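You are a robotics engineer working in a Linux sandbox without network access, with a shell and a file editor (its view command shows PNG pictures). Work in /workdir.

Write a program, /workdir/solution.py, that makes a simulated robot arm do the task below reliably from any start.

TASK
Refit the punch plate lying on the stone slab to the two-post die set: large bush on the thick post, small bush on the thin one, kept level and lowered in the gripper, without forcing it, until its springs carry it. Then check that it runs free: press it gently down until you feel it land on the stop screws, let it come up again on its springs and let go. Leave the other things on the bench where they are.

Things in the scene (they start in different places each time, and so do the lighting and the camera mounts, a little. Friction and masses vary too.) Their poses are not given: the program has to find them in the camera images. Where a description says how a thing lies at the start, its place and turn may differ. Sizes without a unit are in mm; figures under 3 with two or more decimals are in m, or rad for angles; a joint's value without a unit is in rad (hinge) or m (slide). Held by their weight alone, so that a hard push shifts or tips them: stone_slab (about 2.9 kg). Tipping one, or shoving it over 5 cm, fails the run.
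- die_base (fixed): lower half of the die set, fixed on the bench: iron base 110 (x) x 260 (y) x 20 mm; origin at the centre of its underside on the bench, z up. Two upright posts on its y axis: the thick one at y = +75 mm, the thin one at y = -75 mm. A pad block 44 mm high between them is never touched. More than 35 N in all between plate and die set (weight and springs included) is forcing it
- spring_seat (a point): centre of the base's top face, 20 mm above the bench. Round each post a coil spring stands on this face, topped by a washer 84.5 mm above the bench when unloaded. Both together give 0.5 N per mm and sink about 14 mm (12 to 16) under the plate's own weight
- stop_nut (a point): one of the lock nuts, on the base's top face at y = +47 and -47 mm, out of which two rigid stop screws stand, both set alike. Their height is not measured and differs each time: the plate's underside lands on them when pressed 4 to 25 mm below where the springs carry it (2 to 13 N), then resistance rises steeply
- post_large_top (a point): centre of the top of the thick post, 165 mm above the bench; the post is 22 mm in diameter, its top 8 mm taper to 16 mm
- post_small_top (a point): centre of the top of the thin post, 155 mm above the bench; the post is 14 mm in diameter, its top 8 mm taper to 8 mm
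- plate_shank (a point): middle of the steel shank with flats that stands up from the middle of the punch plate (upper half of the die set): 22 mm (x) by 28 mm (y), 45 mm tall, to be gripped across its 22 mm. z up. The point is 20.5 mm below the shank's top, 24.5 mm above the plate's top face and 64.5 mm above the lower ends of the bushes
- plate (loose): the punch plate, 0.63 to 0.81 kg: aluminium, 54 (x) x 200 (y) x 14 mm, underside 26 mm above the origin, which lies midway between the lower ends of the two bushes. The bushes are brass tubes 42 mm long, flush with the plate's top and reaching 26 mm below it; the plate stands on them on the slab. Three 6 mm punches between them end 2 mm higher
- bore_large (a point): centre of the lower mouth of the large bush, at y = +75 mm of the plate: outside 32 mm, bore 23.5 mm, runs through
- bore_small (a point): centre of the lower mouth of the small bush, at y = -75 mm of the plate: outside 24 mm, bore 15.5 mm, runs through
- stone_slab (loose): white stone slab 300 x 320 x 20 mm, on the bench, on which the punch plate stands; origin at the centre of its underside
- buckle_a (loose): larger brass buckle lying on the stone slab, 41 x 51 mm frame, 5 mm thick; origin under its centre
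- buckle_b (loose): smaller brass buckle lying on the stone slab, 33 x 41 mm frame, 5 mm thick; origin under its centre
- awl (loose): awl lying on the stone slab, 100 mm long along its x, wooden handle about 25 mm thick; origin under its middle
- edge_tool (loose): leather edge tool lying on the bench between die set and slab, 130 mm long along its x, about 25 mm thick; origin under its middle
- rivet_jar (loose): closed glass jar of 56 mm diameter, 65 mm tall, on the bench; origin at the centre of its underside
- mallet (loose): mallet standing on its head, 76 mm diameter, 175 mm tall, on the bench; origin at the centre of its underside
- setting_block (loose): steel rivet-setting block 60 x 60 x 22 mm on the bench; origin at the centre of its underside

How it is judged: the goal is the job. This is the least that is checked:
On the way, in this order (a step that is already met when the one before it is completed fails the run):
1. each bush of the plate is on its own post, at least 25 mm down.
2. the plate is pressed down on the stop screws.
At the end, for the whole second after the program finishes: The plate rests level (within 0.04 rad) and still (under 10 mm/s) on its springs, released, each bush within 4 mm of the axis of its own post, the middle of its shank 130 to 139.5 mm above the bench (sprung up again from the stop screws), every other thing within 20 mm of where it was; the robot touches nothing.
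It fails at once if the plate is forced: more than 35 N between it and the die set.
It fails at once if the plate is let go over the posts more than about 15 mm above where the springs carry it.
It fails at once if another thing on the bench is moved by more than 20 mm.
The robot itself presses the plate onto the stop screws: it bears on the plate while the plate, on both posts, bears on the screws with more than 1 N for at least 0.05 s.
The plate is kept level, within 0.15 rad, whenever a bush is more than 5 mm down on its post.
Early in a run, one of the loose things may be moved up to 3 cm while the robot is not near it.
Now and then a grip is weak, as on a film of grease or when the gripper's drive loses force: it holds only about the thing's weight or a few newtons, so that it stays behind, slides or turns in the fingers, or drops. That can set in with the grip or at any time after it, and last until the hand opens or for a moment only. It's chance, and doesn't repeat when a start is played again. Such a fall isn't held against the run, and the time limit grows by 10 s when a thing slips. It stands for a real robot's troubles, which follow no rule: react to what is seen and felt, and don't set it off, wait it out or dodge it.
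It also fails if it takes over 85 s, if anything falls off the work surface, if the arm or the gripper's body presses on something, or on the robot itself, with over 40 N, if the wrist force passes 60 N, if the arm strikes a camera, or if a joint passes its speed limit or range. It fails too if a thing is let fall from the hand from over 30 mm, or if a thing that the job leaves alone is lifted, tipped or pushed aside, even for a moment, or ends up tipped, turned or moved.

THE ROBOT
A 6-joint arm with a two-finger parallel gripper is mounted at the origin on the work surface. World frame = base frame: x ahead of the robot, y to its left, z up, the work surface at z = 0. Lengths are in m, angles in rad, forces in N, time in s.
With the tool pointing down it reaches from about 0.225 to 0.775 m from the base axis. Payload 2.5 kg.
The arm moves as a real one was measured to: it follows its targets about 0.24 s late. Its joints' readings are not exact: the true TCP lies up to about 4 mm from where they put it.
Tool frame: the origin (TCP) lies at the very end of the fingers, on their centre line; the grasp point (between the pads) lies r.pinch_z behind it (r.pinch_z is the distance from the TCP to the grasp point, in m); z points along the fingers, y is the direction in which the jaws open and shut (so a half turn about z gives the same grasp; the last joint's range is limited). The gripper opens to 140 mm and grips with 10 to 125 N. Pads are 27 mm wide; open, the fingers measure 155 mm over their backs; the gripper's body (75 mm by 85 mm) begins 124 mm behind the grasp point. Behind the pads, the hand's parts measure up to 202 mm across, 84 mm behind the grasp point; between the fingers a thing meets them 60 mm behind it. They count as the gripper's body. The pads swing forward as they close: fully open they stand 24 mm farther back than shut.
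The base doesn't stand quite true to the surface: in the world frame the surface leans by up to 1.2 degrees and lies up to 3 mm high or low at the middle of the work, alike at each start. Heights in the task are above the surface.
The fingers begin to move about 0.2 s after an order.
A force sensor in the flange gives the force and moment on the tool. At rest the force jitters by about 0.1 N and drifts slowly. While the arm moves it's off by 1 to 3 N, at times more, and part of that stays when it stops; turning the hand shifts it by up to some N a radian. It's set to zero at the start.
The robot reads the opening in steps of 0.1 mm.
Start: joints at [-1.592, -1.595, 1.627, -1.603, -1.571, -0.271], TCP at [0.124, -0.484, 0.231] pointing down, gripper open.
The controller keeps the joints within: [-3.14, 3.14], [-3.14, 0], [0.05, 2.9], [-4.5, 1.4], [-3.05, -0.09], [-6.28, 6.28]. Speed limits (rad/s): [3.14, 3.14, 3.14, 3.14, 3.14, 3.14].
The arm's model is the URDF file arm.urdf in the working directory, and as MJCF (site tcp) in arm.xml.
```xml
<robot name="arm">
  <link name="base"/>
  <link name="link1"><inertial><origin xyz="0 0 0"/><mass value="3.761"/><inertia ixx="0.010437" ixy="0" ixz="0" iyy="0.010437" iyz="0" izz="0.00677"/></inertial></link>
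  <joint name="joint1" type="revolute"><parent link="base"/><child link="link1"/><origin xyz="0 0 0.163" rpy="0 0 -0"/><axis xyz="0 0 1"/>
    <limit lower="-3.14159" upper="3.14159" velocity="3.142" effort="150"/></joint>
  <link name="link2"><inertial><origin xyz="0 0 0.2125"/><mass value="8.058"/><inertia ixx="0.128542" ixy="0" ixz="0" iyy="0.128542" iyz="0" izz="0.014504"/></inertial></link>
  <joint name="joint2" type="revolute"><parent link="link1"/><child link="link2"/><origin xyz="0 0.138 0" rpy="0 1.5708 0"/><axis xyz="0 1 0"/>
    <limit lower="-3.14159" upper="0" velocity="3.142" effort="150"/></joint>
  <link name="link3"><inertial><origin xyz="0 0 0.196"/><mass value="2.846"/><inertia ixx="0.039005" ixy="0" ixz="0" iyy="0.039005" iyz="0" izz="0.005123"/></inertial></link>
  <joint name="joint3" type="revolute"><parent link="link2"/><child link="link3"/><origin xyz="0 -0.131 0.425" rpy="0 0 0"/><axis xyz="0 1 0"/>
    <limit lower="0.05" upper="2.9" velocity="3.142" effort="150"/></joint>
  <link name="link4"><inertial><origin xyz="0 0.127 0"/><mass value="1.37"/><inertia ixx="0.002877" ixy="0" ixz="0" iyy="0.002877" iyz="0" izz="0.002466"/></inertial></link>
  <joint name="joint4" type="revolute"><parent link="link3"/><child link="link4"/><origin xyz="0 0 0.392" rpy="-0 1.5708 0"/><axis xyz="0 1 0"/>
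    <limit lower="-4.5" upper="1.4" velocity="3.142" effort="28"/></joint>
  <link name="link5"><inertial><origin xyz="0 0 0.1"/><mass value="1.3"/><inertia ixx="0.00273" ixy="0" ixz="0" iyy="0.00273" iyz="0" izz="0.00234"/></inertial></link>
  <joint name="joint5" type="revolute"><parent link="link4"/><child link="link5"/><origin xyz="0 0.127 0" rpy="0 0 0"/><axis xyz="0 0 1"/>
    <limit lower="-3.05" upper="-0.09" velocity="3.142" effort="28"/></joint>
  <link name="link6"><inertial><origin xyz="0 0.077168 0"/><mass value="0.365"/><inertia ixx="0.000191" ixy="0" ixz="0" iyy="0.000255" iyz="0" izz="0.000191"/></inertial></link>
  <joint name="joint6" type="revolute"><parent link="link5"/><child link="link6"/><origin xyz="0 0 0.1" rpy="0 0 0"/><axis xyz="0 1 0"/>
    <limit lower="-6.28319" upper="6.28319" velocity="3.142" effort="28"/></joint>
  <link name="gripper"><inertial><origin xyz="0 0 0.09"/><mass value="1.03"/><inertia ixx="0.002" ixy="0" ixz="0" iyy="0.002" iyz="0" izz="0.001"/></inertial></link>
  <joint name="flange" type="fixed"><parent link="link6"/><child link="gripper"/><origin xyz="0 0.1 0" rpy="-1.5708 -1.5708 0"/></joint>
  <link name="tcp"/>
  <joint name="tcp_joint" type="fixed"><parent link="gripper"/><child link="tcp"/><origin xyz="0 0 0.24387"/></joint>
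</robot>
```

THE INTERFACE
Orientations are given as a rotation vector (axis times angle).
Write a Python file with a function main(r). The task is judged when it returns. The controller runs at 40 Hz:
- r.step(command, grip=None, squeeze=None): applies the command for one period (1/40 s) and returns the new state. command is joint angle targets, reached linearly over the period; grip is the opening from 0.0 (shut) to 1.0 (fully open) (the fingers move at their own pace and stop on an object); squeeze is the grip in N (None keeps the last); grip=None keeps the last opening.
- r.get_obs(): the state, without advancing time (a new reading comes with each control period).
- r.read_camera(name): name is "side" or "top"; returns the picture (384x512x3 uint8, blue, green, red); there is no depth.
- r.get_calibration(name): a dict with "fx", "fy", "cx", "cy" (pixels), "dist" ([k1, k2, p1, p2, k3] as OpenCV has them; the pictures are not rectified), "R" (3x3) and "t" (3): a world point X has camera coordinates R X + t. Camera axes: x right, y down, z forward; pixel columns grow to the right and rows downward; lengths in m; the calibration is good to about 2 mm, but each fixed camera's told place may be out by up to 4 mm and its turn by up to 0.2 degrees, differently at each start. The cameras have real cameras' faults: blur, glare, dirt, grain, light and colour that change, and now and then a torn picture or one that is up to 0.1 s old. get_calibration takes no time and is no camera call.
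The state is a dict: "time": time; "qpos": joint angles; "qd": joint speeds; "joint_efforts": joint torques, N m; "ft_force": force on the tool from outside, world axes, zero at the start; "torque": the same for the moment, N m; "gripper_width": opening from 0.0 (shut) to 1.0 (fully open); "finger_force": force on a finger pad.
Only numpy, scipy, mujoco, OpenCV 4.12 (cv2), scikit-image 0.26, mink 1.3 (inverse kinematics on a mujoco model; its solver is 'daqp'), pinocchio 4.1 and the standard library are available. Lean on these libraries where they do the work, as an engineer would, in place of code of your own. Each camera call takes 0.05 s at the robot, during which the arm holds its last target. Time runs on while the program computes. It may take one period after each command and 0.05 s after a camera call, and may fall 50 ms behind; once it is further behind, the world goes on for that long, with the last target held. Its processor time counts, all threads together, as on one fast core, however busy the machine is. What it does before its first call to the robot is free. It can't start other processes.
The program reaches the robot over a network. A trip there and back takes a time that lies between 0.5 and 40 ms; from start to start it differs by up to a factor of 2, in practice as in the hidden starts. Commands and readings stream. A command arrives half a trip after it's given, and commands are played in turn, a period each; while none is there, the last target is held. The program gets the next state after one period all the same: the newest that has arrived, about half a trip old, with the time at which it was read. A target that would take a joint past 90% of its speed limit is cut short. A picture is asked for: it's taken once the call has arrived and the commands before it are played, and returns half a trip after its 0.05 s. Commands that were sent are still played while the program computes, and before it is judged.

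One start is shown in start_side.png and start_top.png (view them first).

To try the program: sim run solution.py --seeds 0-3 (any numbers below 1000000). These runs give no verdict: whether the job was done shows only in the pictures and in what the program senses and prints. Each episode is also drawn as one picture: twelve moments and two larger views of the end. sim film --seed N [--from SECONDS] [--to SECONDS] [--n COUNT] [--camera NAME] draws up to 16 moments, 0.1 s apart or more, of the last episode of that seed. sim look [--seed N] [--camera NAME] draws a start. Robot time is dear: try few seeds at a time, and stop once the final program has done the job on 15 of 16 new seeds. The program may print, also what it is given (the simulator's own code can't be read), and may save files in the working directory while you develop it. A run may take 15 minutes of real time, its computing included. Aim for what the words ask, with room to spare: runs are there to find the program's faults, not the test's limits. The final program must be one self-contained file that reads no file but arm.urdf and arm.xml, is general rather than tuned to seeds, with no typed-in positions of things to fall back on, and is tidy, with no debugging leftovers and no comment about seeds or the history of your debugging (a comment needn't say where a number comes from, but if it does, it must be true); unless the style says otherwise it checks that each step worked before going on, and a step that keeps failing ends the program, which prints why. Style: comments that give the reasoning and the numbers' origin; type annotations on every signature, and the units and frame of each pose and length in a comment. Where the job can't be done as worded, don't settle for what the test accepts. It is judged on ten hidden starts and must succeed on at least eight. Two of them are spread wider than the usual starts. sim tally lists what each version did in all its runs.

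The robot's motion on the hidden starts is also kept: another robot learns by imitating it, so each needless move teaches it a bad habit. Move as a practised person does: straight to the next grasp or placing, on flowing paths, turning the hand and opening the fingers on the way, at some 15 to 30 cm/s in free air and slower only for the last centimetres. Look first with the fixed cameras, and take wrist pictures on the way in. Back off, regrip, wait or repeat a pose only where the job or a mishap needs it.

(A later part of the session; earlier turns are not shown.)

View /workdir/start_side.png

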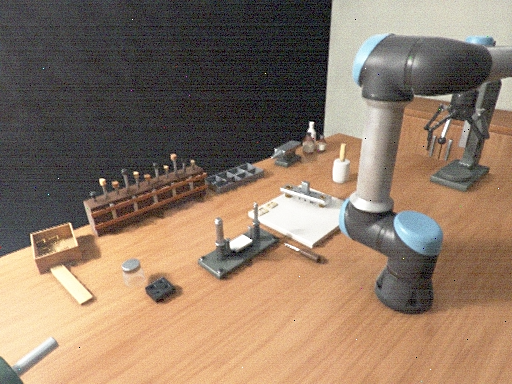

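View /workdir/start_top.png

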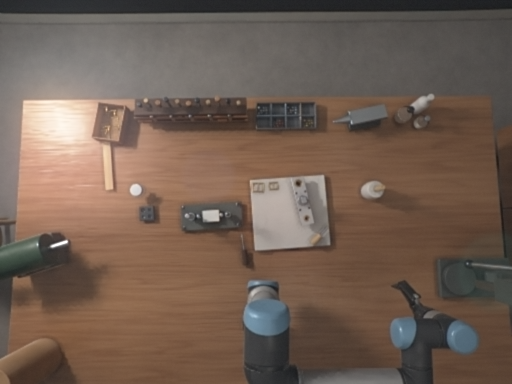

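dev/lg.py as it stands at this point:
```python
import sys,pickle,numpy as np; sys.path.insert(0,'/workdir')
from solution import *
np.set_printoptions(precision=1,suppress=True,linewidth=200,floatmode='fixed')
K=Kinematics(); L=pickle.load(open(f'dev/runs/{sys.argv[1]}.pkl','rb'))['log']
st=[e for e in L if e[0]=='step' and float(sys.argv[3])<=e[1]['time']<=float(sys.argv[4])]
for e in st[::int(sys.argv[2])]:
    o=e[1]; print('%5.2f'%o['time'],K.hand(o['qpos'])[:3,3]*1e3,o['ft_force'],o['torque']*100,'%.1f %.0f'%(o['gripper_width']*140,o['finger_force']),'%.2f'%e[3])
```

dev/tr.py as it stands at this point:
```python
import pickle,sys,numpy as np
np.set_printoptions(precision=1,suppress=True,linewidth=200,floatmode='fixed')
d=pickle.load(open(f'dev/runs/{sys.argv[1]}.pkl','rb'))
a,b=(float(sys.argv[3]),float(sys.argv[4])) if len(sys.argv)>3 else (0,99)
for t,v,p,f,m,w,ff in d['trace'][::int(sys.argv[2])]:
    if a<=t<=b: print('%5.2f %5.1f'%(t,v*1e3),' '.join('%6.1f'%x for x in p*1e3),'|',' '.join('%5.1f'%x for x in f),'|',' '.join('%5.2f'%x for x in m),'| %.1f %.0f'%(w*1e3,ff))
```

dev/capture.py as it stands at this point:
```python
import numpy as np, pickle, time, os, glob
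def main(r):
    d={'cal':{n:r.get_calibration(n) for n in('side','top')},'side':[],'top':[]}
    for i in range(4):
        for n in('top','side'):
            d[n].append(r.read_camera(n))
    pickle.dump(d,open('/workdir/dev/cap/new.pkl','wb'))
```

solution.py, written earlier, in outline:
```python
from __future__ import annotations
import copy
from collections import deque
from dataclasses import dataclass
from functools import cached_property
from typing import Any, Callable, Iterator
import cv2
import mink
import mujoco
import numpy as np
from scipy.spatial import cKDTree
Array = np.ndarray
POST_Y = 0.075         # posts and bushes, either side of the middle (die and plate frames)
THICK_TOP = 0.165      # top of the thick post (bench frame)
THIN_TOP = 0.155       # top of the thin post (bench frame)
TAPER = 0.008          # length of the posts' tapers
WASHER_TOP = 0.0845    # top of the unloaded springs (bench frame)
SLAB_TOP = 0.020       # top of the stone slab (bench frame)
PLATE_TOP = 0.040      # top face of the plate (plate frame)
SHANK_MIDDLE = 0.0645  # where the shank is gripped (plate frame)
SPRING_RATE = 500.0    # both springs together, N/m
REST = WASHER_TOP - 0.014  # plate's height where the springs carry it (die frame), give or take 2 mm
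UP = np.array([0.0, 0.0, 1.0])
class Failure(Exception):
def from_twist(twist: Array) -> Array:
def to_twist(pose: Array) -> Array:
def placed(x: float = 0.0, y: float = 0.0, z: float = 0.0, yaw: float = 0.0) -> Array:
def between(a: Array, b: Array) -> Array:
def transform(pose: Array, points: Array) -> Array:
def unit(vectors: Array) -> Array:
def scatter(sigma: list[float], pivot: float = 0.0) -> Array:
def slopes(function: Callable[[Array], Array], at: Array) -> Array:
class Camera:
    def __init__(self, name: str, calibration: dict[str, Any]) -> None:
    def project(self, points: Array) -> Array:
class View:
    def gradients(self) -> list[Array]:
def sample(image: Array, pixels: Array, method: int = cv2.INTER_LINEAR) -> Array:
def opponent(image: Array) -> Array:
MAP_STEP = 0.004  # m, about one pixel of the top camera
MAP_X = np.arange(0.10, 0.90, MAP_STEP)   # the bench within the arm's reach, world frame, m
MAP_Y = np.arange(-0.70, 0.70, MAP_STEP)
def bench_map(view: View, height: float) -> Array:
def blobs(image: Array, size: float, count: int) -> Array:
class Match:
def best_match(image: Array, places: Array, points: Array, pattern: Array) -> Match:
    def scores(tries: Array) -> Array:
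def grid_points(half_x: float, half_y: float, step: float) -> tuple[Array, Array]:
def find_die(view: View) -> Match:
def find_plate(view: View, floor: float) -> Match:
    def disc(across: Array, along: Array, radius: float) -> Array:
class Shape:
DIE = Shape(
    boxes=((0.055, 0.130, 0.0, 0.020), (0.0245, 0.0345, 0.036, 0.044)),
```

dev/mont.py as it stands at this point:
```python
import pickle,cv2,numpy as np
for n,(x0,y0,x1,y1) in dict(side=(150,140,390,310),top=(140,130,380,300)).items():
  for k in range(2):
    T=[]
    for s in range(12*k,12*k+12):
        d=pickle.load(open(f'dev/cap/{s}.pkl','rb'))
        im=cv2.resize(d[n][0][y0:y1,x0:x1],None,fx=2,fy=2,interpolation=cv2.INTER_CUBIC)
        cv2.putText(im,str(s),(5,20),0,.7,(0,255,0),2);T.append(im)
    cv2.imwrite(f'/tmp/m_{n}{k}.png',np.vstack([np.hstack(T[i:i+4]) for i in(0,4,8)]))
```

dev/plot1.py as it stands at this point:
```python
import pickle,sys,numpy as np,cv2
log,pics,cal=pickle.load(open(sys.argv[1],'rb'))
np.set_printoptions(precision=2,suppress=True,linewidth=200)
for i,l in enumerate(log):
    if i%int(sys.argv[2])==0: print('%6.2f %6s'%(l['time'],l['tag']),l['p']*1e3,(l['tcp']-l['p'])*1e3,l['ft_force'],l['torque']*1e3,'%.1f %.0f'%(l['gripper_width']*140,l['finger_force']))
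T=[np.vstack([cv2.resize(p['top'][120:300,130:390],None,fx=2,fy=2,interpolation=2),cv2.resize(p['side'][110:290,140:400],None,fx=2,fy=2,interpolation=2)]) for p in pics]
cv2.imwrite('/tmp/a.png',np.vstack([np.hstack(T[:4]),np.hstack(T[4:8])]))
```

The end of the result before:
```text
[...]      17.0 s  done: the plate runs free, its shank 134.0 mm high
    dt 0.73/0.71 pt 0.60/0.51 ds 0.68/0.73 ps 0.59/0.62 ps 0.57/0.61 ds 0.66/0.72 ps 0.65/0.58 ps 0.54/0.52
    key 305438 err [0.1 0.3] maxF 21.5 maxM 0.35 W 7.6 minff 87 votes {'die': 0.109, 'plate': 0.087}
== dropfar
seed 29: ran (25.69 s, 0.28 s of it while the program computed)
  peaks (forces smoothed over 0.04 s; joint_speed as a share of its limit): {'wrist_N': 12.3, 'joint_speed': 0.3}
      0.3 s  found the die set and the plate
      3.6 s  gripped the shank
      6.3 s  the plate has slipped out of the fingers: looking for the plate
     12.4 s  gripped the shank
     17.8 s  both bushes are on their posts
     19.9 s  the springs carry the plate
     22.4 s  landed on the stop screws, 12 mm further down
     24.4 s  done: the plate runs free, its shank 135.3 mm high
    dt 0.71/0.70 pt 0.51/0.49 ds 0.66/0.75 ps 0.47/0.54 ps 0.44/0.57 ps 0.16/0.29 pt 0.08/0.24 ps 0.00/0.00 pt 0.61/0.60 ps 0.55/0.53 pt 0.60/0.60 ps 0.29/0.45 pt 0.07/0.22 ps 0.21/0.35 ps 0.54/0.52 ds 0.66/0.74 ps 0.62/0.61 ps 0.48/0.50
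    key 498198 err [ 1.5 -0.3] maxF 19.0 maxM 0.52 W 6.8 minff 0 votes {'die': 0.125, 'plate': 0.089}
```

```bash
cd /workdir; python dev/lg.py 73516 1 3.7 5.0 | cut -c1-100; echo ...; python dev/lg.py 73516 1 9.3 10.5| cut -c1-100;  python dev/tr.py 305438 2 13 15.5
```

```text
 3.70 [ 509.3 -210.9   64.3] [-0.6  0.7  0.3] [1.7 1.1 2.8] 38.0 0 0.00
 3.73 [ 509.3 -211.0   64.2] [-0.3  0.6  0.2] [0.5 1.5 2.2] 31.7 0 0.00
 3.75 [ 509.3 -211.0   64.1] [-0.8  0.7  0.3] [0.1 1.0 2.5] 25.4 0 0.00
 3.77 [ 509.5 -211.0   64.2] [-10.2   0.0  20.6] [ -6.9 284.9  -1.7] 20.4 61 0.00
 3.80 [ 509.6 -211.2   64.5] [-0.3  1.0  6.6] [11.0 11.4  1.7] 19.5 98 0.00
 3.83 [ 509.6 -211.2   64.5] [-1.0  1.3  7.8] [17.3 36.6  0.1] 19.5 98 0.00
 3.85 [ 509.6 -211.2   64.5] [-1.1  1.5  8.4] [26.1 44.7  0.3] 19.5 98 0.00
 3.88 [ 509.6 -211.2   64.5] [-1.4  1.6  8.6] [27.8 48.4 -0.1] 19.5 98 0.00
 3.90 [ 509.6 -211.2   64.5] [-1.5  1.6  8.8] [30.3 51.7  1.5] 19.5 98 0.00
 3.92 [ 509.6 -211.2   64.5] [-1.2  1.6  8.3] [28.5 48.8  0.5] 19.5 98 0.00
 3.95 [ 509.6 -211.2   64.5] [-1.0  0.9  6.4] [12.8 28.9  0.2] 19.5 98 0.00
 3.98 [ 509.6 -211.2   64.5] [0.1 0.0 3.2] [-12.8  -2.6   0.4] 19.5 97 0.00
 4.00 [ 509.5 -211.1   64.6] [ 0.7 -0.5 -0.5] [-29.7 -27.1   1.0] 19.5 97 0.00
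 4.03 [ 509.4 -211.1   64.7] [ 0.2  0.1 -3.9] [-15.9 -18.3   1.1] 19.4 97 0.00
 4.05 [ 509.2 -210.9   64.8] [-0.3  0.6 -7.7] [-4.5 -1.8  1.9] 19.4 98 0.00
 4.08 [ 508.9 -210.7   65.0] [-0.7  0.8 -8.3] [-2.3  7.8  3.2] 19.4 98 0.00
 4.10 [ 508.8 -210.6   65.5] [-0.7  1.1 -8.7] [-1.0  6.1  3.3] 19.4 98 0.00
 4.12 [ 508.7 -210.5   66.4] [-0.3  1.2 -8.3] [-5.7  1.6  3.3] 19.4 98 0.00
 4.15 [ 508.7 -210.5   67.6] [ 0.2  0.7 -8.3] [-5.8  0.7  3.0] 19.4 98 0.00
 4.17 [ 508.7 -210.5   69.1] [-0.1  0.5 -8.5] [-6.7  0.2  2.3] 19.4 98 0.00
 4.20 [ 508.7 -210.5   70.9] [ 0.2  1.1 -9.0] [-7.0  1.2  2.1] 19.4 98 0.00
 4.22 [ 508.7 -210.5   73.0] [-0.1  1.5 -9.3] [-7.2  0.9  2.0] 19.4 98 0.00
 4.25 [ 508.7 -210.6   75.4] [-0.1  1.2 -9.4] [-7.3  2.3  2.2] 19.4 98 0.00
 4.28 [ 508.7 -210.6   78.2] [-0.1  0.8 -9.3] [-6.1  0.9  2.8] 19.4 98 0.00
 4.30 [ 508.8 -210.6   81.3] [-0.1  0.0 -9.8] [-7.0  1.4  3.4] 19.4 98 0.00
 4.33 [ 508.8 -210.6   84.8] [-0.2  0.1 -9.5] [-7.8  0.8  2.6] 19.4 98 0.00
 4.35 [ 508.9 -210.7   88.6] [-0.4  0.1 -9.4] [-8.0  0.8  2.9] 19.4 98 0.00
 4.38 [ 508.9 -210.7   92.7] [-1.1 -0.3 -9.3] [-9.0  2.4  2.3] 19.4 98 0.00
 4.40 [ 509.0 -210.7   97.2] [-0.4 -0.1 -9.4] [-8.9  2.6  2.7] 19.4 98 0.00
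 4.42 [ 509.1 -210.7  102.0] [-1.1  0.3 -9.9] [-10.1   1.1   2.3] 19.4 98 0.00
 4.45 [ 509.2 -210.6  107.2] [-1.1 -0.1 -9.6] [-10.4   2.1   1.3] 19.4 98 0.00
 4.47 [ 509.3 -210.5  112.6] [-0.6  0.3 -8.5] [-12.1   1.2   2.0] 19.4 98 0.00
 4.50 [ 509.4 -210.4  118.3] [-0.5  0.3 -7.9] [-13.6   0.8   2.6] 19.4 98 0.00
 4.53 [ 509.4 -210.1  124.2] [-0.4  0.0 -8.6] [-14.4   0.9   2.1] 19.4 98 0.00
 4.55 [ 509.5 -209.8  130.3] [ 0.0  0.2 -8.1] [-16.7  -0.1   3.1] 19.4 98 0.00
 4.58 [ 509.6 -209.3  136.5] [-0.4 -0.2 -7.7] [-17.1   0.6   2.3] 19.4 98 0.00
 4.60 [ 509.7 -208.7  142.9] [ 0.1  0.6 -9.3] [-17.4  -0.3   2.9] 19.4 98 0.00
 4.62 [ 509.7 -207.9  149.3] [-0.5 -0.1 -8.8] [-19.8   0.3   1.8] 19.4 98 0.00
 4.65 [ 509.7 -207.0  155.7] [-0.1  0.5 -8.2] [-20.3  -0.7   2.6] 19.4 98 0.00
 4.67 [ 509.8 -205.9  162.3] [ 0.2  0.3 -8.2] [-22.6  -0.8   2.1] 19.4 98 0.00
 4.70 [ 509.8 -204.6  168.8] [ 0.5  0.2 -8.3] [-23.8  -0.2   2.4] 19.4 98 0.00
 4.72 [ 509.8 -203.0  175.3] [ 0.1  1.0 -7.7] [-25.3   0.3   1.7] 19.4 98 0.00
 4.75 [ 509.8 -201.3  181.8] [-0.9  0.8 -3.8] [-14.2  35.9   9.2] 19.4 94 0.00
 4.78 [ 509.7 -199.2  188.2] [-0.0 -1.3 -8.6] [-78.7   0.0   2.1] 19.0 105 0.00
 4.80 [ 509.6 -196.9  194.4] [-0.6  0.8 -7.5] [-4.5 20.5  2.5] 19.0 105 0.00
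 4.83 [ 509.6 -194.2  200.6] [-0.4  0.0 -8.1] [-43.1  -4.9   2.4] 19.0 105 0.00
 4.85 [ 509.5 -191.3  206.6] [-1.2  1.4 -7.6] [-9.7  2.2  2.0] 19.0 105 0.00
 4.88 [ 509.5 -188.3  212.2] [-0.8  1.5 -5.4] [ 8.1 -3.0  1.5] 19.0 105 0.00
 4.90 [ 509.4 -185.5  217.1] [-0.5  1.1 -5.1] [17.7 -3.2  1.7] 19.0 105 0.00
 4.92 [ 509.3 -182.9  221.4] [-0.9  1.5 -4.9] [22.4 -1.9  1.7] 19.0 105 0.00
 4.95 [ 509.1 -180.7  225.0] [-0.8  1.8 -4.6] [24.0 -0.5  2.9] 19.0 105 0.00
 4.97 [ 509.0 -178.9  227.8] [ 0.2  2.4 -5.4] [25.1  2.2  2.1] 19.0 105 0.00
 5.00 [ 508.8 -177.5  230.0] [ 0.4  2.4 -5.3] [23.8  3.8  3.1] 19.0 105 0.00
...
 9.32 [ 508.6 -212.3   64.3] [-0.1  0.7  0.1] [-0.9  0.2  2.6] 38.0 0 0.00
 9.34 [ 508.6 -212.4   64.2] [-0.1  0.6 -0.2] [-1.5  1.5  3.1] 31.7 0 0.00
 9.37 [ 508.6 -212.4   64.1] [-0.3  1.0  0.2] [-0.7  2.0  2.9] 25.4 0 0.00
 9.39 [ 508.8 -212.4   64.2] [-10.7  -0.4  20.8] [ -3.3 306.1   2.4] 20.4 60 0.00
 9.42 [ 508.9 -212.7   64.5] [-0.1  1.1  6.4] [17.0 10.7  1.2] 19.4 98 0.00
 9.44 [ 508.9 -212.7   64.4] [-1.0  1.7  7.8] [28.8 35.4 -0.0] 19.4 98 0.00
 9.47 [ 508.9 -212.7   64.4] [-1.2  2.3  8.3] [39.1 44.1 -0.0] 19.4 98 0.00
 9.49 [ 508.9 -212.7   64.4] [-1.3  2.0  8.6] [43.6 46.4 -0.4] 19.4 98 0.00
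 9.52 [ 508.9 -212.7   64.4] [-1.3  2.1  8.9] [47.2 50.2 -0.9] 19.4 98 0.00
 9.54 [ 508.9 -212.7   64.4] [-1.2  2.3  8.8] [45.8 49.0 -0.9] 19.4 98 0.00
 9.57 [ 508.9 -212.7   64.5] [-0.6  1.8  6.8] [32.1 27.2 -1.3] 19.4 98 0.00
 9.59 [ 508.9 -212.7   64.5] [0.4 0.6 2.3] [ -7.8 -15.0   0.0] 19.4 98 0.00
 9.62 [ 508.8 -212.6   64.5] [ 1.2  0.4 -1.2] [-12.8 -39.6   1.4] 19.4 97 0.00
 9.64 [ 508.7 -212.6   64.6] [ 0.7  0.2 -4.1] [-14.3 -24.2   1.7] 19.4 97 0.00
 9.67 [ 508.5 -212.5   64.7] [ 0.2  0.8 -4.8] [-6.6 -8.9  3.1] 20.3 63 0.00
 9.69 [ 508.3 -212.4   65.1] [ 0.0  1.0 -4.4] [ -1.6 -11.5   0.9] 20.7 48 0.00
 9.72 [ 508.3 -212.4   65.8] [-0.0  0.8 -3.6] [  4.3 -13.9   1.0] 20.8 44 0.00
 9.74 [ 508.3 -212.3   66.8] [-0.3  1.4 -3.5] [ 5.8 -6.1  1.3] 20.8 42 0.00
 9.77 [ 508.3 -212.4   67.8] [ 0.4  1.2 -3.1] [ 4.4 -0.6  2.7] 20.8 41 0.00
 9.79 [ 508.4 -212.4   68.8] [ 0.3  0.9 -2.7] [3.6 4.8 3.1] 20.8 40 0.00
 9.82 [ 508.4 -212.4   69.8] [-0.2  0.5 -3.0] [1.2 9.0 2.5] 20.8 39 0.00
 9.84 [ 508.4 -212.5   70.5] [-0.1  0.9 -2.5] [ 1.0 11.8  1.5] 20.8 38 0.00
 9.87 [ 508.4 -212.5   71.2] [-0.1  0.7 -2.4] [-0.9 14.0  2.0] 20.8 37 0.00
 9.89 [ 508.4 -212.5   71.6] [-0.4  0.9 -2.6] [-2.1 14.3  1.5] 20.8 37 0.00
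 9.92 [ 508.4 -212.5   72.0] [-0.8  0.5 -2.6] [-1.9 12.6  1.7] 20.8 36 0.00
 9.94 [ 508.4 -212.5   72.2] [-0.5  0.7 -2.7] [-2.9 12.6  1.3] 20.8 36 0.00
 9.97 [ 508.4 -212.5   72.3] [-0.4  0.7 -2.7] [-3.5 10.2  2.4] 20.8 36 0.00
 9.99 [ 508.4 -212.5   72.4] [-0.3  0.7 -3.0] [-5.1  7.6  2.2] 20.8 36 0.00
10.02 [ 508.4 -212.5   72.4] [-0.3  0.5 -1.0] [ 0.5 12.5  1.4] 20.8 36 0.00
10.04 [ 508.5 -212.5   72.3] [-1.3  1.6  1.4] [25.6 40.3  2.4] 20.8 36 0.00
10.07 [ 508.5 -212.5   72.3] [-1.4  2.0  3.4] [38.1 53.6  3.1] 20.8 37 0.00
10.09 [ 508.5 -212.6   72.2] [-1.3  1.6  3.6] [24.5 57.3  1.2] 20.8 37 0.37
10.12 [ 508.6 -212.6   72.1] [-1.4  1.2  3.7] [ 9.6 49.8  2.3] 20.8 37 0.37
10.14 [ 508.6 -212.7   72.0] [-1.4  1.3  3.5] [10.0 44.6  3.0] 20.8 37 0.37
10.17 [ 508.6 -212.7   72.0] [-1.2  1.2  3.2] [ 9.3 41.9  2.9] 20.8 37 0.37
10.19 [ 508.6 -212.6   72.0] [-0.8  0.6  1.9] [-2.5 25.1  2.3] 20.8 37 0.37
10.22 [ 508.6 -212.6   72.1] [-0.3  0.5  0.7] [-12.6   9.9   0.7] 20.8 36 0.37
10.24 [ 508.5 -212.6   72.1] [ 0.2 -0.1  0.0] [-22.1  -1.2   1.7] 20.8 36 0.37
10.27 [ 508.5 -212.6   72.1] [ 0.3 -0.3 -0.9] [-28.0  -8.4   1.0] 20.8 36 0.37
10.29 [ 508.5 -212.6   72.1] [-0.3  0.6 -0.7] [1.5 8.6 1.4] 23.1 0 0.37
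10.32 [ 508.5 -212.6   72.1] [-0.1  0.6 -0.2] [1.1 3.4 1.9] 28.6 0 0.37
10.34 [ 508.5 -212.6   72.1] [-0.2  0.9 -0.4] [-0.1  2.5  1.5] 34.8 0 0.37
10.37 [ 508.5 -212.5   72.2] [-0.2  0.6 -0.2] [1.2 2.7 1.4] 41.0 0 0.37
13.03  -7.0    0.3    0.4   70.3    0.6   -0.8   -0.1 |  -0.9  -0.3   7.1 | -0.06  0.28 -0.02 | 19.4 98
13.07  -7.0    0.3    0.4   69.9    0.6   -0.8   -0.1 |  -1.1  -0.3   7.7 | -0.08  0.21 -0.02 | 19.4 98
13.12  -7.0    0.3    0.4   69.6    0.6   -0.8   -0.1 |  -1.1  -0.3   7.7 | -0.05  0.23 -0.03 | 19.4 98
13.18  -7.0    0.3    0.4   69.2    0.6   -0.7   -0.1 |  -1.6  -0.4   7.9 | -0.03  0.05 -0.03 | 19.4 99
13.22  -6.0    0.3    0.4   68.9    0.6   -0.7   -0.2 |  -1.4  -0.6   7.9 |  0.04  0.13 -0.03 | 19.4 99
13.28  -6.0    0.3    0.4   68.5    0.6   -0.6   -0.1 |  -1.3  -0.6   8.2 |  0.02  0.18 -0.03 | 19.4 99
13.32  -5.9    0.3    0.4   68.2    0.6   -0.5   -0.1 |  -1.4  -0.6   8.2 |  0.00  0.19 -0.02 | 19.4 99
13.38  -5.9    0.3    0.4   67.9    0.6   -0.5   -0.1 |  -1.4  -0.4   8.7 | -0.07  0.16 -0.01 | 19.4 99
13.43  -5.7    0.3    0.4   67.6    0.6   -0.4   -0.1 |  -1.2  -0.6   8.8 |  0.02  0.22 -0.00 | 19.4 99
13.47  -5.7    0.3    0.4   67.3    0.6   -0.4   -0.1 |  -1.3  -0.6   9.0 |  0.00  0.20 -0.04 | 19.4 99
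13.53  -5.6    0.3    0.4   67.0    0.6   -0.4   -0.1 |  -1.2  -0.6   9.1 | -0.01  0.23 -0.01 | 19.4 99
13.57  -5.6    0.3    0.4   66.7    0.6   -0.3   -0.2 |  -1.4  -0.3   9.3 | -0.10  0.16 -0.00 | 19.4 99
13.62  -5.5    0.3    0.4   66.4    0.6   -0.3   -0.1 |  -1.3  -0.4   9.2 | -0.06  0.20 -0.03 | 19.4 99
13.68  -5.6    0.3    0.4   66.1    0.6   -0.2   -0.1 |  -1.6  -0.5   9.3 | -0.01  0.08 -0.01 | 19.4 99
13.72  -5.5    0.3    0.4   65.9    0.5   -0.1   -0.1 |  -1.1  -0.5   9.7 | -0.03  0.24 -0.02 | 20.2 68
13.78  -5.4    0.3    0.4   65.6    0.5    0.0   -0.1 |  -1.3  -0.3   9.7 | -0.09  0.19 -0.02 | 20.2 68
13.82  -5.4    0.3    0.4   65.3    0.5    0.1   -0.2 |  -1.0  -0.5  10.0 | -0.02  0.31 -0.02 | 20.2 68
13.88  -5.3    0.3    0.4   65.1    0.5    0.2   -0.1 |  -1.3  -0.2   9.8 | -0.06  0.09  0.00 | 19.3 105
13.93  -5.3    0.3    0.4   64.8    0.5    0.3   -0.1 |   1.4   0.1   7.6 |  0.04  0.35 -0.01 | 23.3 0
13.97  -6.0    0.4    0.4   64.5    0.5    0.2   -0.2 |  -2.5  -0.8  21.4 | -0.03 -0.21  0.00 | 27.8 9
14.03   0.0    0.4    0.4   64.3    0.5    0.2   -0.2 |   0.2   0.1   7.4 | -0.04  0.07  0.00 | 28.0 0
14.07   0.0    0.4    0.4   64.1    0.5    0.3   -0.2 |   0.5   0.2   7.7 | -0.05  0.13 -0.00 | 24.0 0
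14.12   0.0    0.4    0.4   64.0    0.5    0.4   -0.2 |   0.2   0.1   8.2 | -0.08  0.02  0.02 | 19.8 98
14.18   0.0    0.4    0.4   64.0    0.5    0.4   -0.2 |   0.5   0.2   8.2 | -0.09  0.18 -0.02 | 19.8 98
14.22  -5.9    0.4    0.4   64.0    0.5    0.5   -0.2 |   0.4   0.2   8.2 | -0.09  0.14  0.01 | 19.8 99
14.28  -5.9    0.4    0.4   64.0    0.5    0.5   -0.2 |   0.3   0.3   8.6 | -0.11  0.11  0.02 | 19.8 99
14.32  -5.8    0.4    0.4   64.0    0.5    0.4   -0.2 |   0.5   0.3   8.3 | -0.10  0.16 -0.05 | 19.8 99
14.38  -5.9    0.5    0.4   63.9    0.6    0.4   -0.2 |   0.3   0.2   8.4 | -0.09  0.08 -0.03 | 19.8 99
14.43  -5.8    0.5    0.4   63.7    0.5    0.4   -0.2 |   0.3   0.0   8.8 | -0.00  0.08 -0.03 | 19.8 99
14.47  -5.7    0.5    0.4   63.5    0.6    0.4   -0.2 |   0.5   0.0   8.7 | -0.02  0.14 -0.02 | 19.8 99
14.53  -5.8    0.5    0.4   63.3    0.6    0.4   -0.2 |   0.1   0.1   8.6 | -0.03  0.02 -0.02 | 19.8 99
14.57  -5.8    0.5    0.4   63.1    0.6    0.4   -0.2 |   0.1   0.0   8.7 | -0.02  0.02 -0.04 | 19.8 99
14.62  -5.7    0.5    0.4   62.8    0.6    0.4   -0.2 |   0.0   0.1   8.9 | -0.06  0.00 -0.06 | 19.8 99
14.68  -5.6    0.5    0.4   62.6    0.6    0.4   -0.2 |   0.0  -0.0   9.1 | -0.00  0.02 -0.05 | 19.8 99
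14.72  -5.6    0.5    0.4   62.3    0.6    0.4   -0.2 |  -0.2  -0.2   9.3 |  0.05 -0.06 -0.01 | 19.8 99
14.78  -5.6    0.5    0.4   62.0    0.6    0.3   -0.2 |   0.0  -0.0   9.4 | -0.02  0.03 -0.02 | 19.8 99
14.82  -5.6    0.5    0.4   61.8    0.6    0.3   -0.2 |  -0.2  -0.2   9.5 |  0.05 -0.04 -0.06 | 19.8 99
14.88  -5.5    0.5    0.4   61.5    0.6    0.3   -0.2 |  -0.3  -0.4   9.5 |  0.09 -0.03 -0.05 | 19.8 99
14.93  -5.5    0.5    0.4   61.2    0.6    0.3   -0.2 |  -0.3  -0.2   9.8 |  0.03 -0.03 -0.05 | 19.8 99
14.97  -5.4    0.5    0.4   61.0    0.6    0.3   -0.2 |  -0.2  -0.3   9.7 |  0.03  0.03 -0.03 | 19.8 99
15.03  -5.4    0.5    0.4   60.7    0.6    0.3   -0.2 |  -0.3  -0.5   9.9 |  0.11  0.00 -0.03 | 19.8 99
15.07  -5.3    0.5    0.4   60.4    0.6    0.3   -0.2 |  -0.2  -0.2  10.3 |  0.02  0.05 -0.04 | 19.8 99
15.12  -5.2    0.5    0.4   60.2    0.6    0.3   -0.2 |   0.0  -0.4  10.6 |  0.06  0.17 -0.05 | 19.8 99
15.18  24.5    0.6    0.5   60.0    0.7   -0.0   -0.2 |  -1.7  -1.3  15.9 |  0.10  0.10 -0.04 | 19.8 100
15.22   0.0    0.7    0.5   60.0    0.8   -0.4   -0.2 |  -2.0  -1.6  17.9 |  0.10  0.12 -0.04 | 19.8 100
15.28   0.0    0.7    0.5   60.0    0.8   -0.6   -0.2 |  -2.3  -1.6  18.2 |  0.10  0.09 -0.05 | 19.8 100
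15.32   0.0    0.7    0.5   60.0    0.9   -0.7   -0.2 |  -2.4  -1.5  18.3 |  0.04  0.07 -0.05 | 19.8 100
15.38   0.0    0.7    0.5   60.0    0.9   -0.7   -0.2 |  -2.2  -1.5  18.1 |  0.08  0.10 -0.05 | 19.8 100
15.43   7.5    0.7    0.5   60.0    0.9   -0.8   -0.2 |  -1.9  -1.3  18.0 |  0.02  0.12 -0.04 | 19.8 100
15.47  15.0    0.7    0.5   60.0    1.0   -0.8   -0.2 |  -1.5  -0.9  17.2 | -0.02  0.13 -0.03 | 19.8 100
```

```bash
cd /workdir; rm dev/inject.py.bak 2>/dev/null; mv dev/inject.py dev/inject_off.py; for s in $(seq 100 147); do sim run dev/capture.py --seeds $s >/dev/null; mv dev/cap/new.pkl dev/cap/$s.pkl; done
cat > dev/t6.py <<'E'
import sys,pickle,glob; sys.path.insert(0,'/workdir')
from solution import *
np.set_printoptions(precision=2,suppress=True,linewidth=250,floatmode='fixed')
K=Kinematics(); q=np.array([-1.5923,-1.5945,1.6272,-1.6035,-1.5708,-0.2713]); T=[]
for s in [11]+list(range(100,148)):
    d=pickle.load(open(f'dev/cap/{s}.pkl','rb')); top,side=[View(Camera(n,d['cal'][n]),np.mean(d[n][:k],0).astype('f4'),q) for n,k in(('top',3),('side',2))]
    D,p=find_die(top),find_plate(top,.02); b=Belief(K,.0188)
    b.put('die',placed(*D.place[:2],0,D.place[2]),STANDING); b.put('plate',placed(*p.place[:2],.02,p.place[2]),STANDING); b.vote['plate']=.3*p.margin
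    S=[b.observe(n,v) for v in(top,side) for n in('die','plate')]
    im=top.image.copy(); c=top.camera.project(np.array([*p.place[:2],.06])).astype(int); cv2.circle(im,tuple(map(int,c)),27,im[c[1],c[0]].tolist(),-1)
    f=find_plate(View(top.camera,im,q),.02)
    print('%3d %.2f %.2f (%.2f) m%.2f'%(s,D.score,p.score,f.score,p.margin),' '.join('%.2f/%.2f'%(x.quality,x.score) for x in S),'votes %.3f %.3f'%tuple(b.vote.values()),D.place[:2],'%.2f'%heading(np.eye(4),b.anchor['die']),p.place[:2])
    im=cv2.resize(top.image[120:310,120:400],None,fx=1,fy=1).clip(0,255).astype('u1')
    for n in('die','plate'):
        u=top.camera.project(transform(b.apparent(b.state,n,top),np.array([[0,0,.04],[0,.11,.04]])))-120; cv2.arrowedLine(im,*[tuple(map(int,x)) for x in u],(0,0,255),1)
    cv2.putText(im,str(s),(3,14),0,.5,(0,255,0),1); T.append(im)
cv2.imwrite('/tmp/a.png',np.vstack([np.hstack(T[i:i+7]) for i in range(0,49,7)]))
E
OMP_NUM_THREADS=1 python dev/t6.py
```

View /tmp/a.png

```text
 11 0.75 0.66 (0.52) m0.02 0.66/0.72 0.31/0.38 0.66/0.79 0.00/0.00 votes 0.071 0.008 [0.49 0.28] -0.30 [ 0.36 -0.32]
100 0.80 0.90 (0.65) m0.13 0.71/0.70 0.63/0.53 0.63/0.74 0.52/0.66 votes 0.069 0.050 [0.60 0.25] -0.28 [ 0.55 -0.16]
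101 0.83 0.86 (0.59) m0.15 0.74/0.70 0.45/0.54 0.65/0.73 0.68/0.64 votes 0.047 0.064 [ 0.55 -0.19] 0.06 [0.58 0.26]
102 0.82 0.87 (0.63) m0.06 0.66/0.69 0.44/0.49 0.60/0.77 0.68/0.68 votes 0.082 0.036 [0.54 0.28] -0.12 [ 0.54 -0.10]
103 0.79 0.81 (0.61) m0.23 0.58/0.69 0.39/0.54 0.55/0.67 0.67/0.70 votes 0.064 0.088 [ 0.50 -0.37] 0.21 [0.51 0.30]
104 0.82 0.91 (0.58) m0.11 0.60/0.70 0.65/0.53 0.51/0.70 0.40/0.63 votes 0.092 0.047 [0.58 0.31] -0.22 [ 0.53 -0.20]
105 0.79 0.90 (0.56) m0.18 0.71/0.68 0.62/0.56 0.69/0.76 0.00/0.00 votes 0.065 0.055 [0.59 0.28] -0.00 [ 0.41 -0.37]
106 0.81 0.93 (0.61) m0.16 0.67/0.66 0.65/0.60 0.59/0.68 0.72/0.68 votes 0.050 0.070 [ 0.69 -0.14] -0.02 [0.54 0.24]
107 0.79 0.94 (0.58) m0.12 0.74/0.70 0.47/0.51 0.66/0.76 0.69/0.62 votes 0.042 0.046 [0.51 0.22] 0.13 [ 0.44 -0.20]
108 0.77 0.93 (0.52) m0.14 0.72/0.68 0.57/0.54 0.65/0.78 0.59/0.67 votes 0.060 0.067 [0.49 0.21] -0.09 [ 0.56 -0.12]
109 0.82 0.89 (0.53) m0.22 0.70/0.71 0.61/0.56 0.65/0.73 0.59/0.65 votes 0.038 0.116 [ 0.48 -0.21] -0.10 [0.38 0.38]
110 0.85 0.86 (0.49) m0.07 0.76/0.69 0.64/0.54 0.65/0.72 0.57/0.66 votes 0.034 0.031 [ 0.56 -0.15] -0.00 [0.55 0.19]
111 0.78 0.85 (0.66) m0.19 0.72/0.68 0.47/0.52 0.68/0.76 0.64/0.61 votes 0.051 0.076 [0.57 0.29] 0.09 [ 0.50 -0.30]
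112 0.79 0.88 (0.60) m0.06 0.67/0.70 0.56/0.51 0.72/0.77 0.57/0.61 votes 0.073 0.022 [0.52 0.25] -0.30 [ 0.54 -0.22]
113 0.78 0.88 (0.55) m0.17 0.55/0.68 0.52/0.59 0.68/0.80 0.59/0.61 votes 0.063 0.065 [0.39 0.31] 0.07 [ 0.48 -0.28]
114 0.77 0.84 (0.54) m0.12 0.68/0.67 0.66/0.70 0.59/0.69 0.60/0.62 votes 0.073 0.055 [ 0.61 -0.25] 0.13 [0.58 0.18]
115 0.84 0.88 (0.52) m0.04 0.64/0.69 0.59/0.55 0.63/0.72 0.63/0.62 votes 0.040 0.036 [ 0.56 -0.22] 0.19 [0.57 0.31]
116 0.71 0.68 (0.47) m0.07 0.59/0.67 0.34/0.35 0.58/0.78 0.51/0.62 votes 0.066 0.011 [0.45 0.34] 0.28 [ 0.47 -0.23]
117 0.79 0.90 (0.59) m0.11 0.65/0.67 0.53/0.58 0.70/0.73 0.72/0.67 votes 0.063 0.041 [0.58 0.23] -0.09 [ 0.49 -0.20]
118 0.76 0.87 (0.58) m0.06 0.70/0.69 0.59/0.55 0.64/0.71 0.58/0.65 votes 0.041 0.037 [ 0.51 -0.25] -0.18 [0.58 0.18]
119 0.83 0.95 (0.62) m0.09 0.66/0.71 0.46/0.49 0.68/0.74 0.61/0.62 votes 0.066 0.043 [0.60 0.17] -0.21 [ 0.43 -0.29]
120 0.76 0.91 (0.61) m0.14 0.58/0.67 0.59/0.53 0.67/0.78 0.53/0.61 votes 0.072 0.056 [0.49 0.29] 0.08 [ 0.63 -0.13]
121 0.80 0.89 (0.61) m0.10 0.73/0.66 0.44/0.45 0.69/0.74 0.65/0.64 votes 0.056 0.045 [0.52 0.28] 0.05 [ 0.50 -0.19]
122 0.82 0.93 (0.53) m0.14 0.67/0.67 0.47/0.48 0.72/0.77 0.65/0.63 votes 0.076 0.047 [0.60 0.29] -0.18 [ 0.58 -0.28]
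123 0.77 0.90 (0.64) m0.14 0.58/0.66 0.63/0.58 0.63/0.70 0.61/0.61 votes 0.031 0.052 [ 0.40 -0.25] -0.19 [0.60 0.10]
124 0.82 0.93 (0.54) m0.13 0.64/0.69 0.65/0.58 0.61/0.71 0.60/0.55 votes 0.047 0.082 [ 0.64 -0.13] 0.13 [0.47 0.23]
125 0.63 0.88 (0.46) m0.11 0.42/0.65 0.58/0.52 0.71/0.79 0.65/0.58 votes 0.075 0.050 [0.47 0.35] -0.16 [ 0.62 -0.15]
126 0.77 0.94 (0.62) m0.15 0.60/0.74 0.57/0.51 0.64/0.79 0.70/0.63 votes 0.055 0.061 [0.39 0.32] 0.28 [ 0.51 -0.30]
127 0.75 0.86 (0.50) m0.08 0.71/0.66 0.40/0.46 0.56/0.72 0.54/0.63 votes 0.044 0.037 [0.47 0.17] 0.25 [ 0.54 -0.26]
128 0.80 0.87 (0.57) m0.08 0.66/0.68 0.66/0.54 0.65/0.74 0.46/0.59 votes 0.040 0.070 [ 0.45 -0.32] -0.06 [0.52 0.21]
129 0.77 0.80 (0.54) m0.11 0.71/0.72 0.63/0.57 0.61/0.72 0.66/0.67 votes 0.043 0.038 [ 0.52 -0.12] 0.24 [0.47 0.28]
130 0.80 0.91 (0.60) m0.13 0.76/0.70 0.65/0.55 0.65/0.71 0.53/0.64 votes 0.027 0.065 [ 0.49 -0.26] -0.06 [0.46 0.32]
131 0.76 0.91 (0.62) m0.11 0.67/0.70 0.71/0.62 0.72/0.78 0.60/0.61 votes 0.061 0.053 [0.49 0.21] -0.21 [ 0.48 -0.28]
132 0.84 0.91 (0.59) m0.17 0.57/0.71 0.66/0.61 0.61/0.71 0.59/0.63 votes 0.051 0.068 [ 0.51 -0.23] 0.22 [0.45 0.22]
133 0.80 0.84 (0.58) m0.06 0.69/0.67 0.50/0.55 0.61/0.67 0.57/0.60 votes 0.058 0.021 [0.62 0.23] 0.05 [ 0.51 -0.42]
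134 0.84 0.83 (0.64) m0.10 0.63/0.68 0.52/0.47 0.56/0.66 0.72/0.67 votes 0.073 0.065 [ 0.44 -0.28] 0.16 [0.54 0.27]
135 0.77 0.89 (0.59) m0.09 0.59/0.68 0.56/0.60 0.59/0.71 0.69/0.73 votes 0.029 0.035 [0.61 0.31] 0.28 [ 0.39 -0.36]
136 0.81 0.94 (0.62) m0.16 0.68/0.69 0.74/0.63 0.68/0.79 0.66/0.67 votes 0.062 0.052 [0.51 0.20] -0.07 [ 0.49 -0.30]
137 0.82 0.91 (0.61) m0.14 0.67/0.69 0.63/0.50 0.63/0.73 0.65/0.64 votes 0.051 0.050 [0.60 0.13] 0.08 [ 0.54 -0.24]
138 0.79 0.91 (0.68) m0.10 0.62/0.71 0.66/0.56 0.67/0.79 0.63/0.65 votes 0.047 0.036 [0.46 0.31] 0.26 [ 0.62 -0.16]
139 0.83 0.90 (0.56) m0.10 0.63/0.69 0.26/0.49 0.70/0.77 0.61/0.63 votes 0.065 0.032 [0.53 0.20] -0.26 [ 0.58 -0.28]
140 0.79 0.92 (0.60) m0.13 0.64/0.69 0.52/0.53 0.65/0.72 0.62/0.61 votes 0.067 0.053 [0.62 0.19] -0.17 [ 0.53 -0.15]
141 0.78 0.83 (0.60) m0.21 0.61/0.71 0.60/0.57 0.63/0.71 0.66/0.70 votes 0.039 0.077 [ 0.45 -0.20] -0.18 [0.54 0.32]
142 0.79 0.86 (0.57) m0.12 0.67/0.71 0.43/0.58 0.59/0.70 0.63/0.64 votes 0.049 0.059 [ 0.60 -0.19] 0.28 [0.40 0.18]
143 0.81 0.93 (0.55) m0.13 0.67/0.68 0.58/0.57 0.57/0.76 0.42/0.69 votes 0.045 0.056 [0.47 0.21] 0.10 [ 0.51 -0.11]
144 0.83 0.93 (0.51) m0.11 0.69/0.71 0.63/0.55 0.66/0.72 0.70/0.65 votes 0.051 0.062 [ 0.52 -0.22] -0.24 [0.55 0.25]
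145 0.74 0.92 (0.50) m0.16 0.63/0.69 0.54/0.53 0.69/0.76 0.67/0.66 votes 0.068 0.070 [0.51 0.17] -0.17 [ 0.46 -0.31]
146 0.80 0.91 (0.55) m0.14 0.74/0.71 0.65/0.56 0.64/0.73 0.66/0.59 votes 0.059 0.071 [0.53 0.14] -0.10 [ 0.53 -0.13]
147 0.80 0.91 (0.55) m0.09 0.68/0.68 0.57/0.63 0.63/0.68 0.58/0.57 votes 0.034 0.053 [ 0.60 -0.19] 0.04 [0.47 0.35]
```

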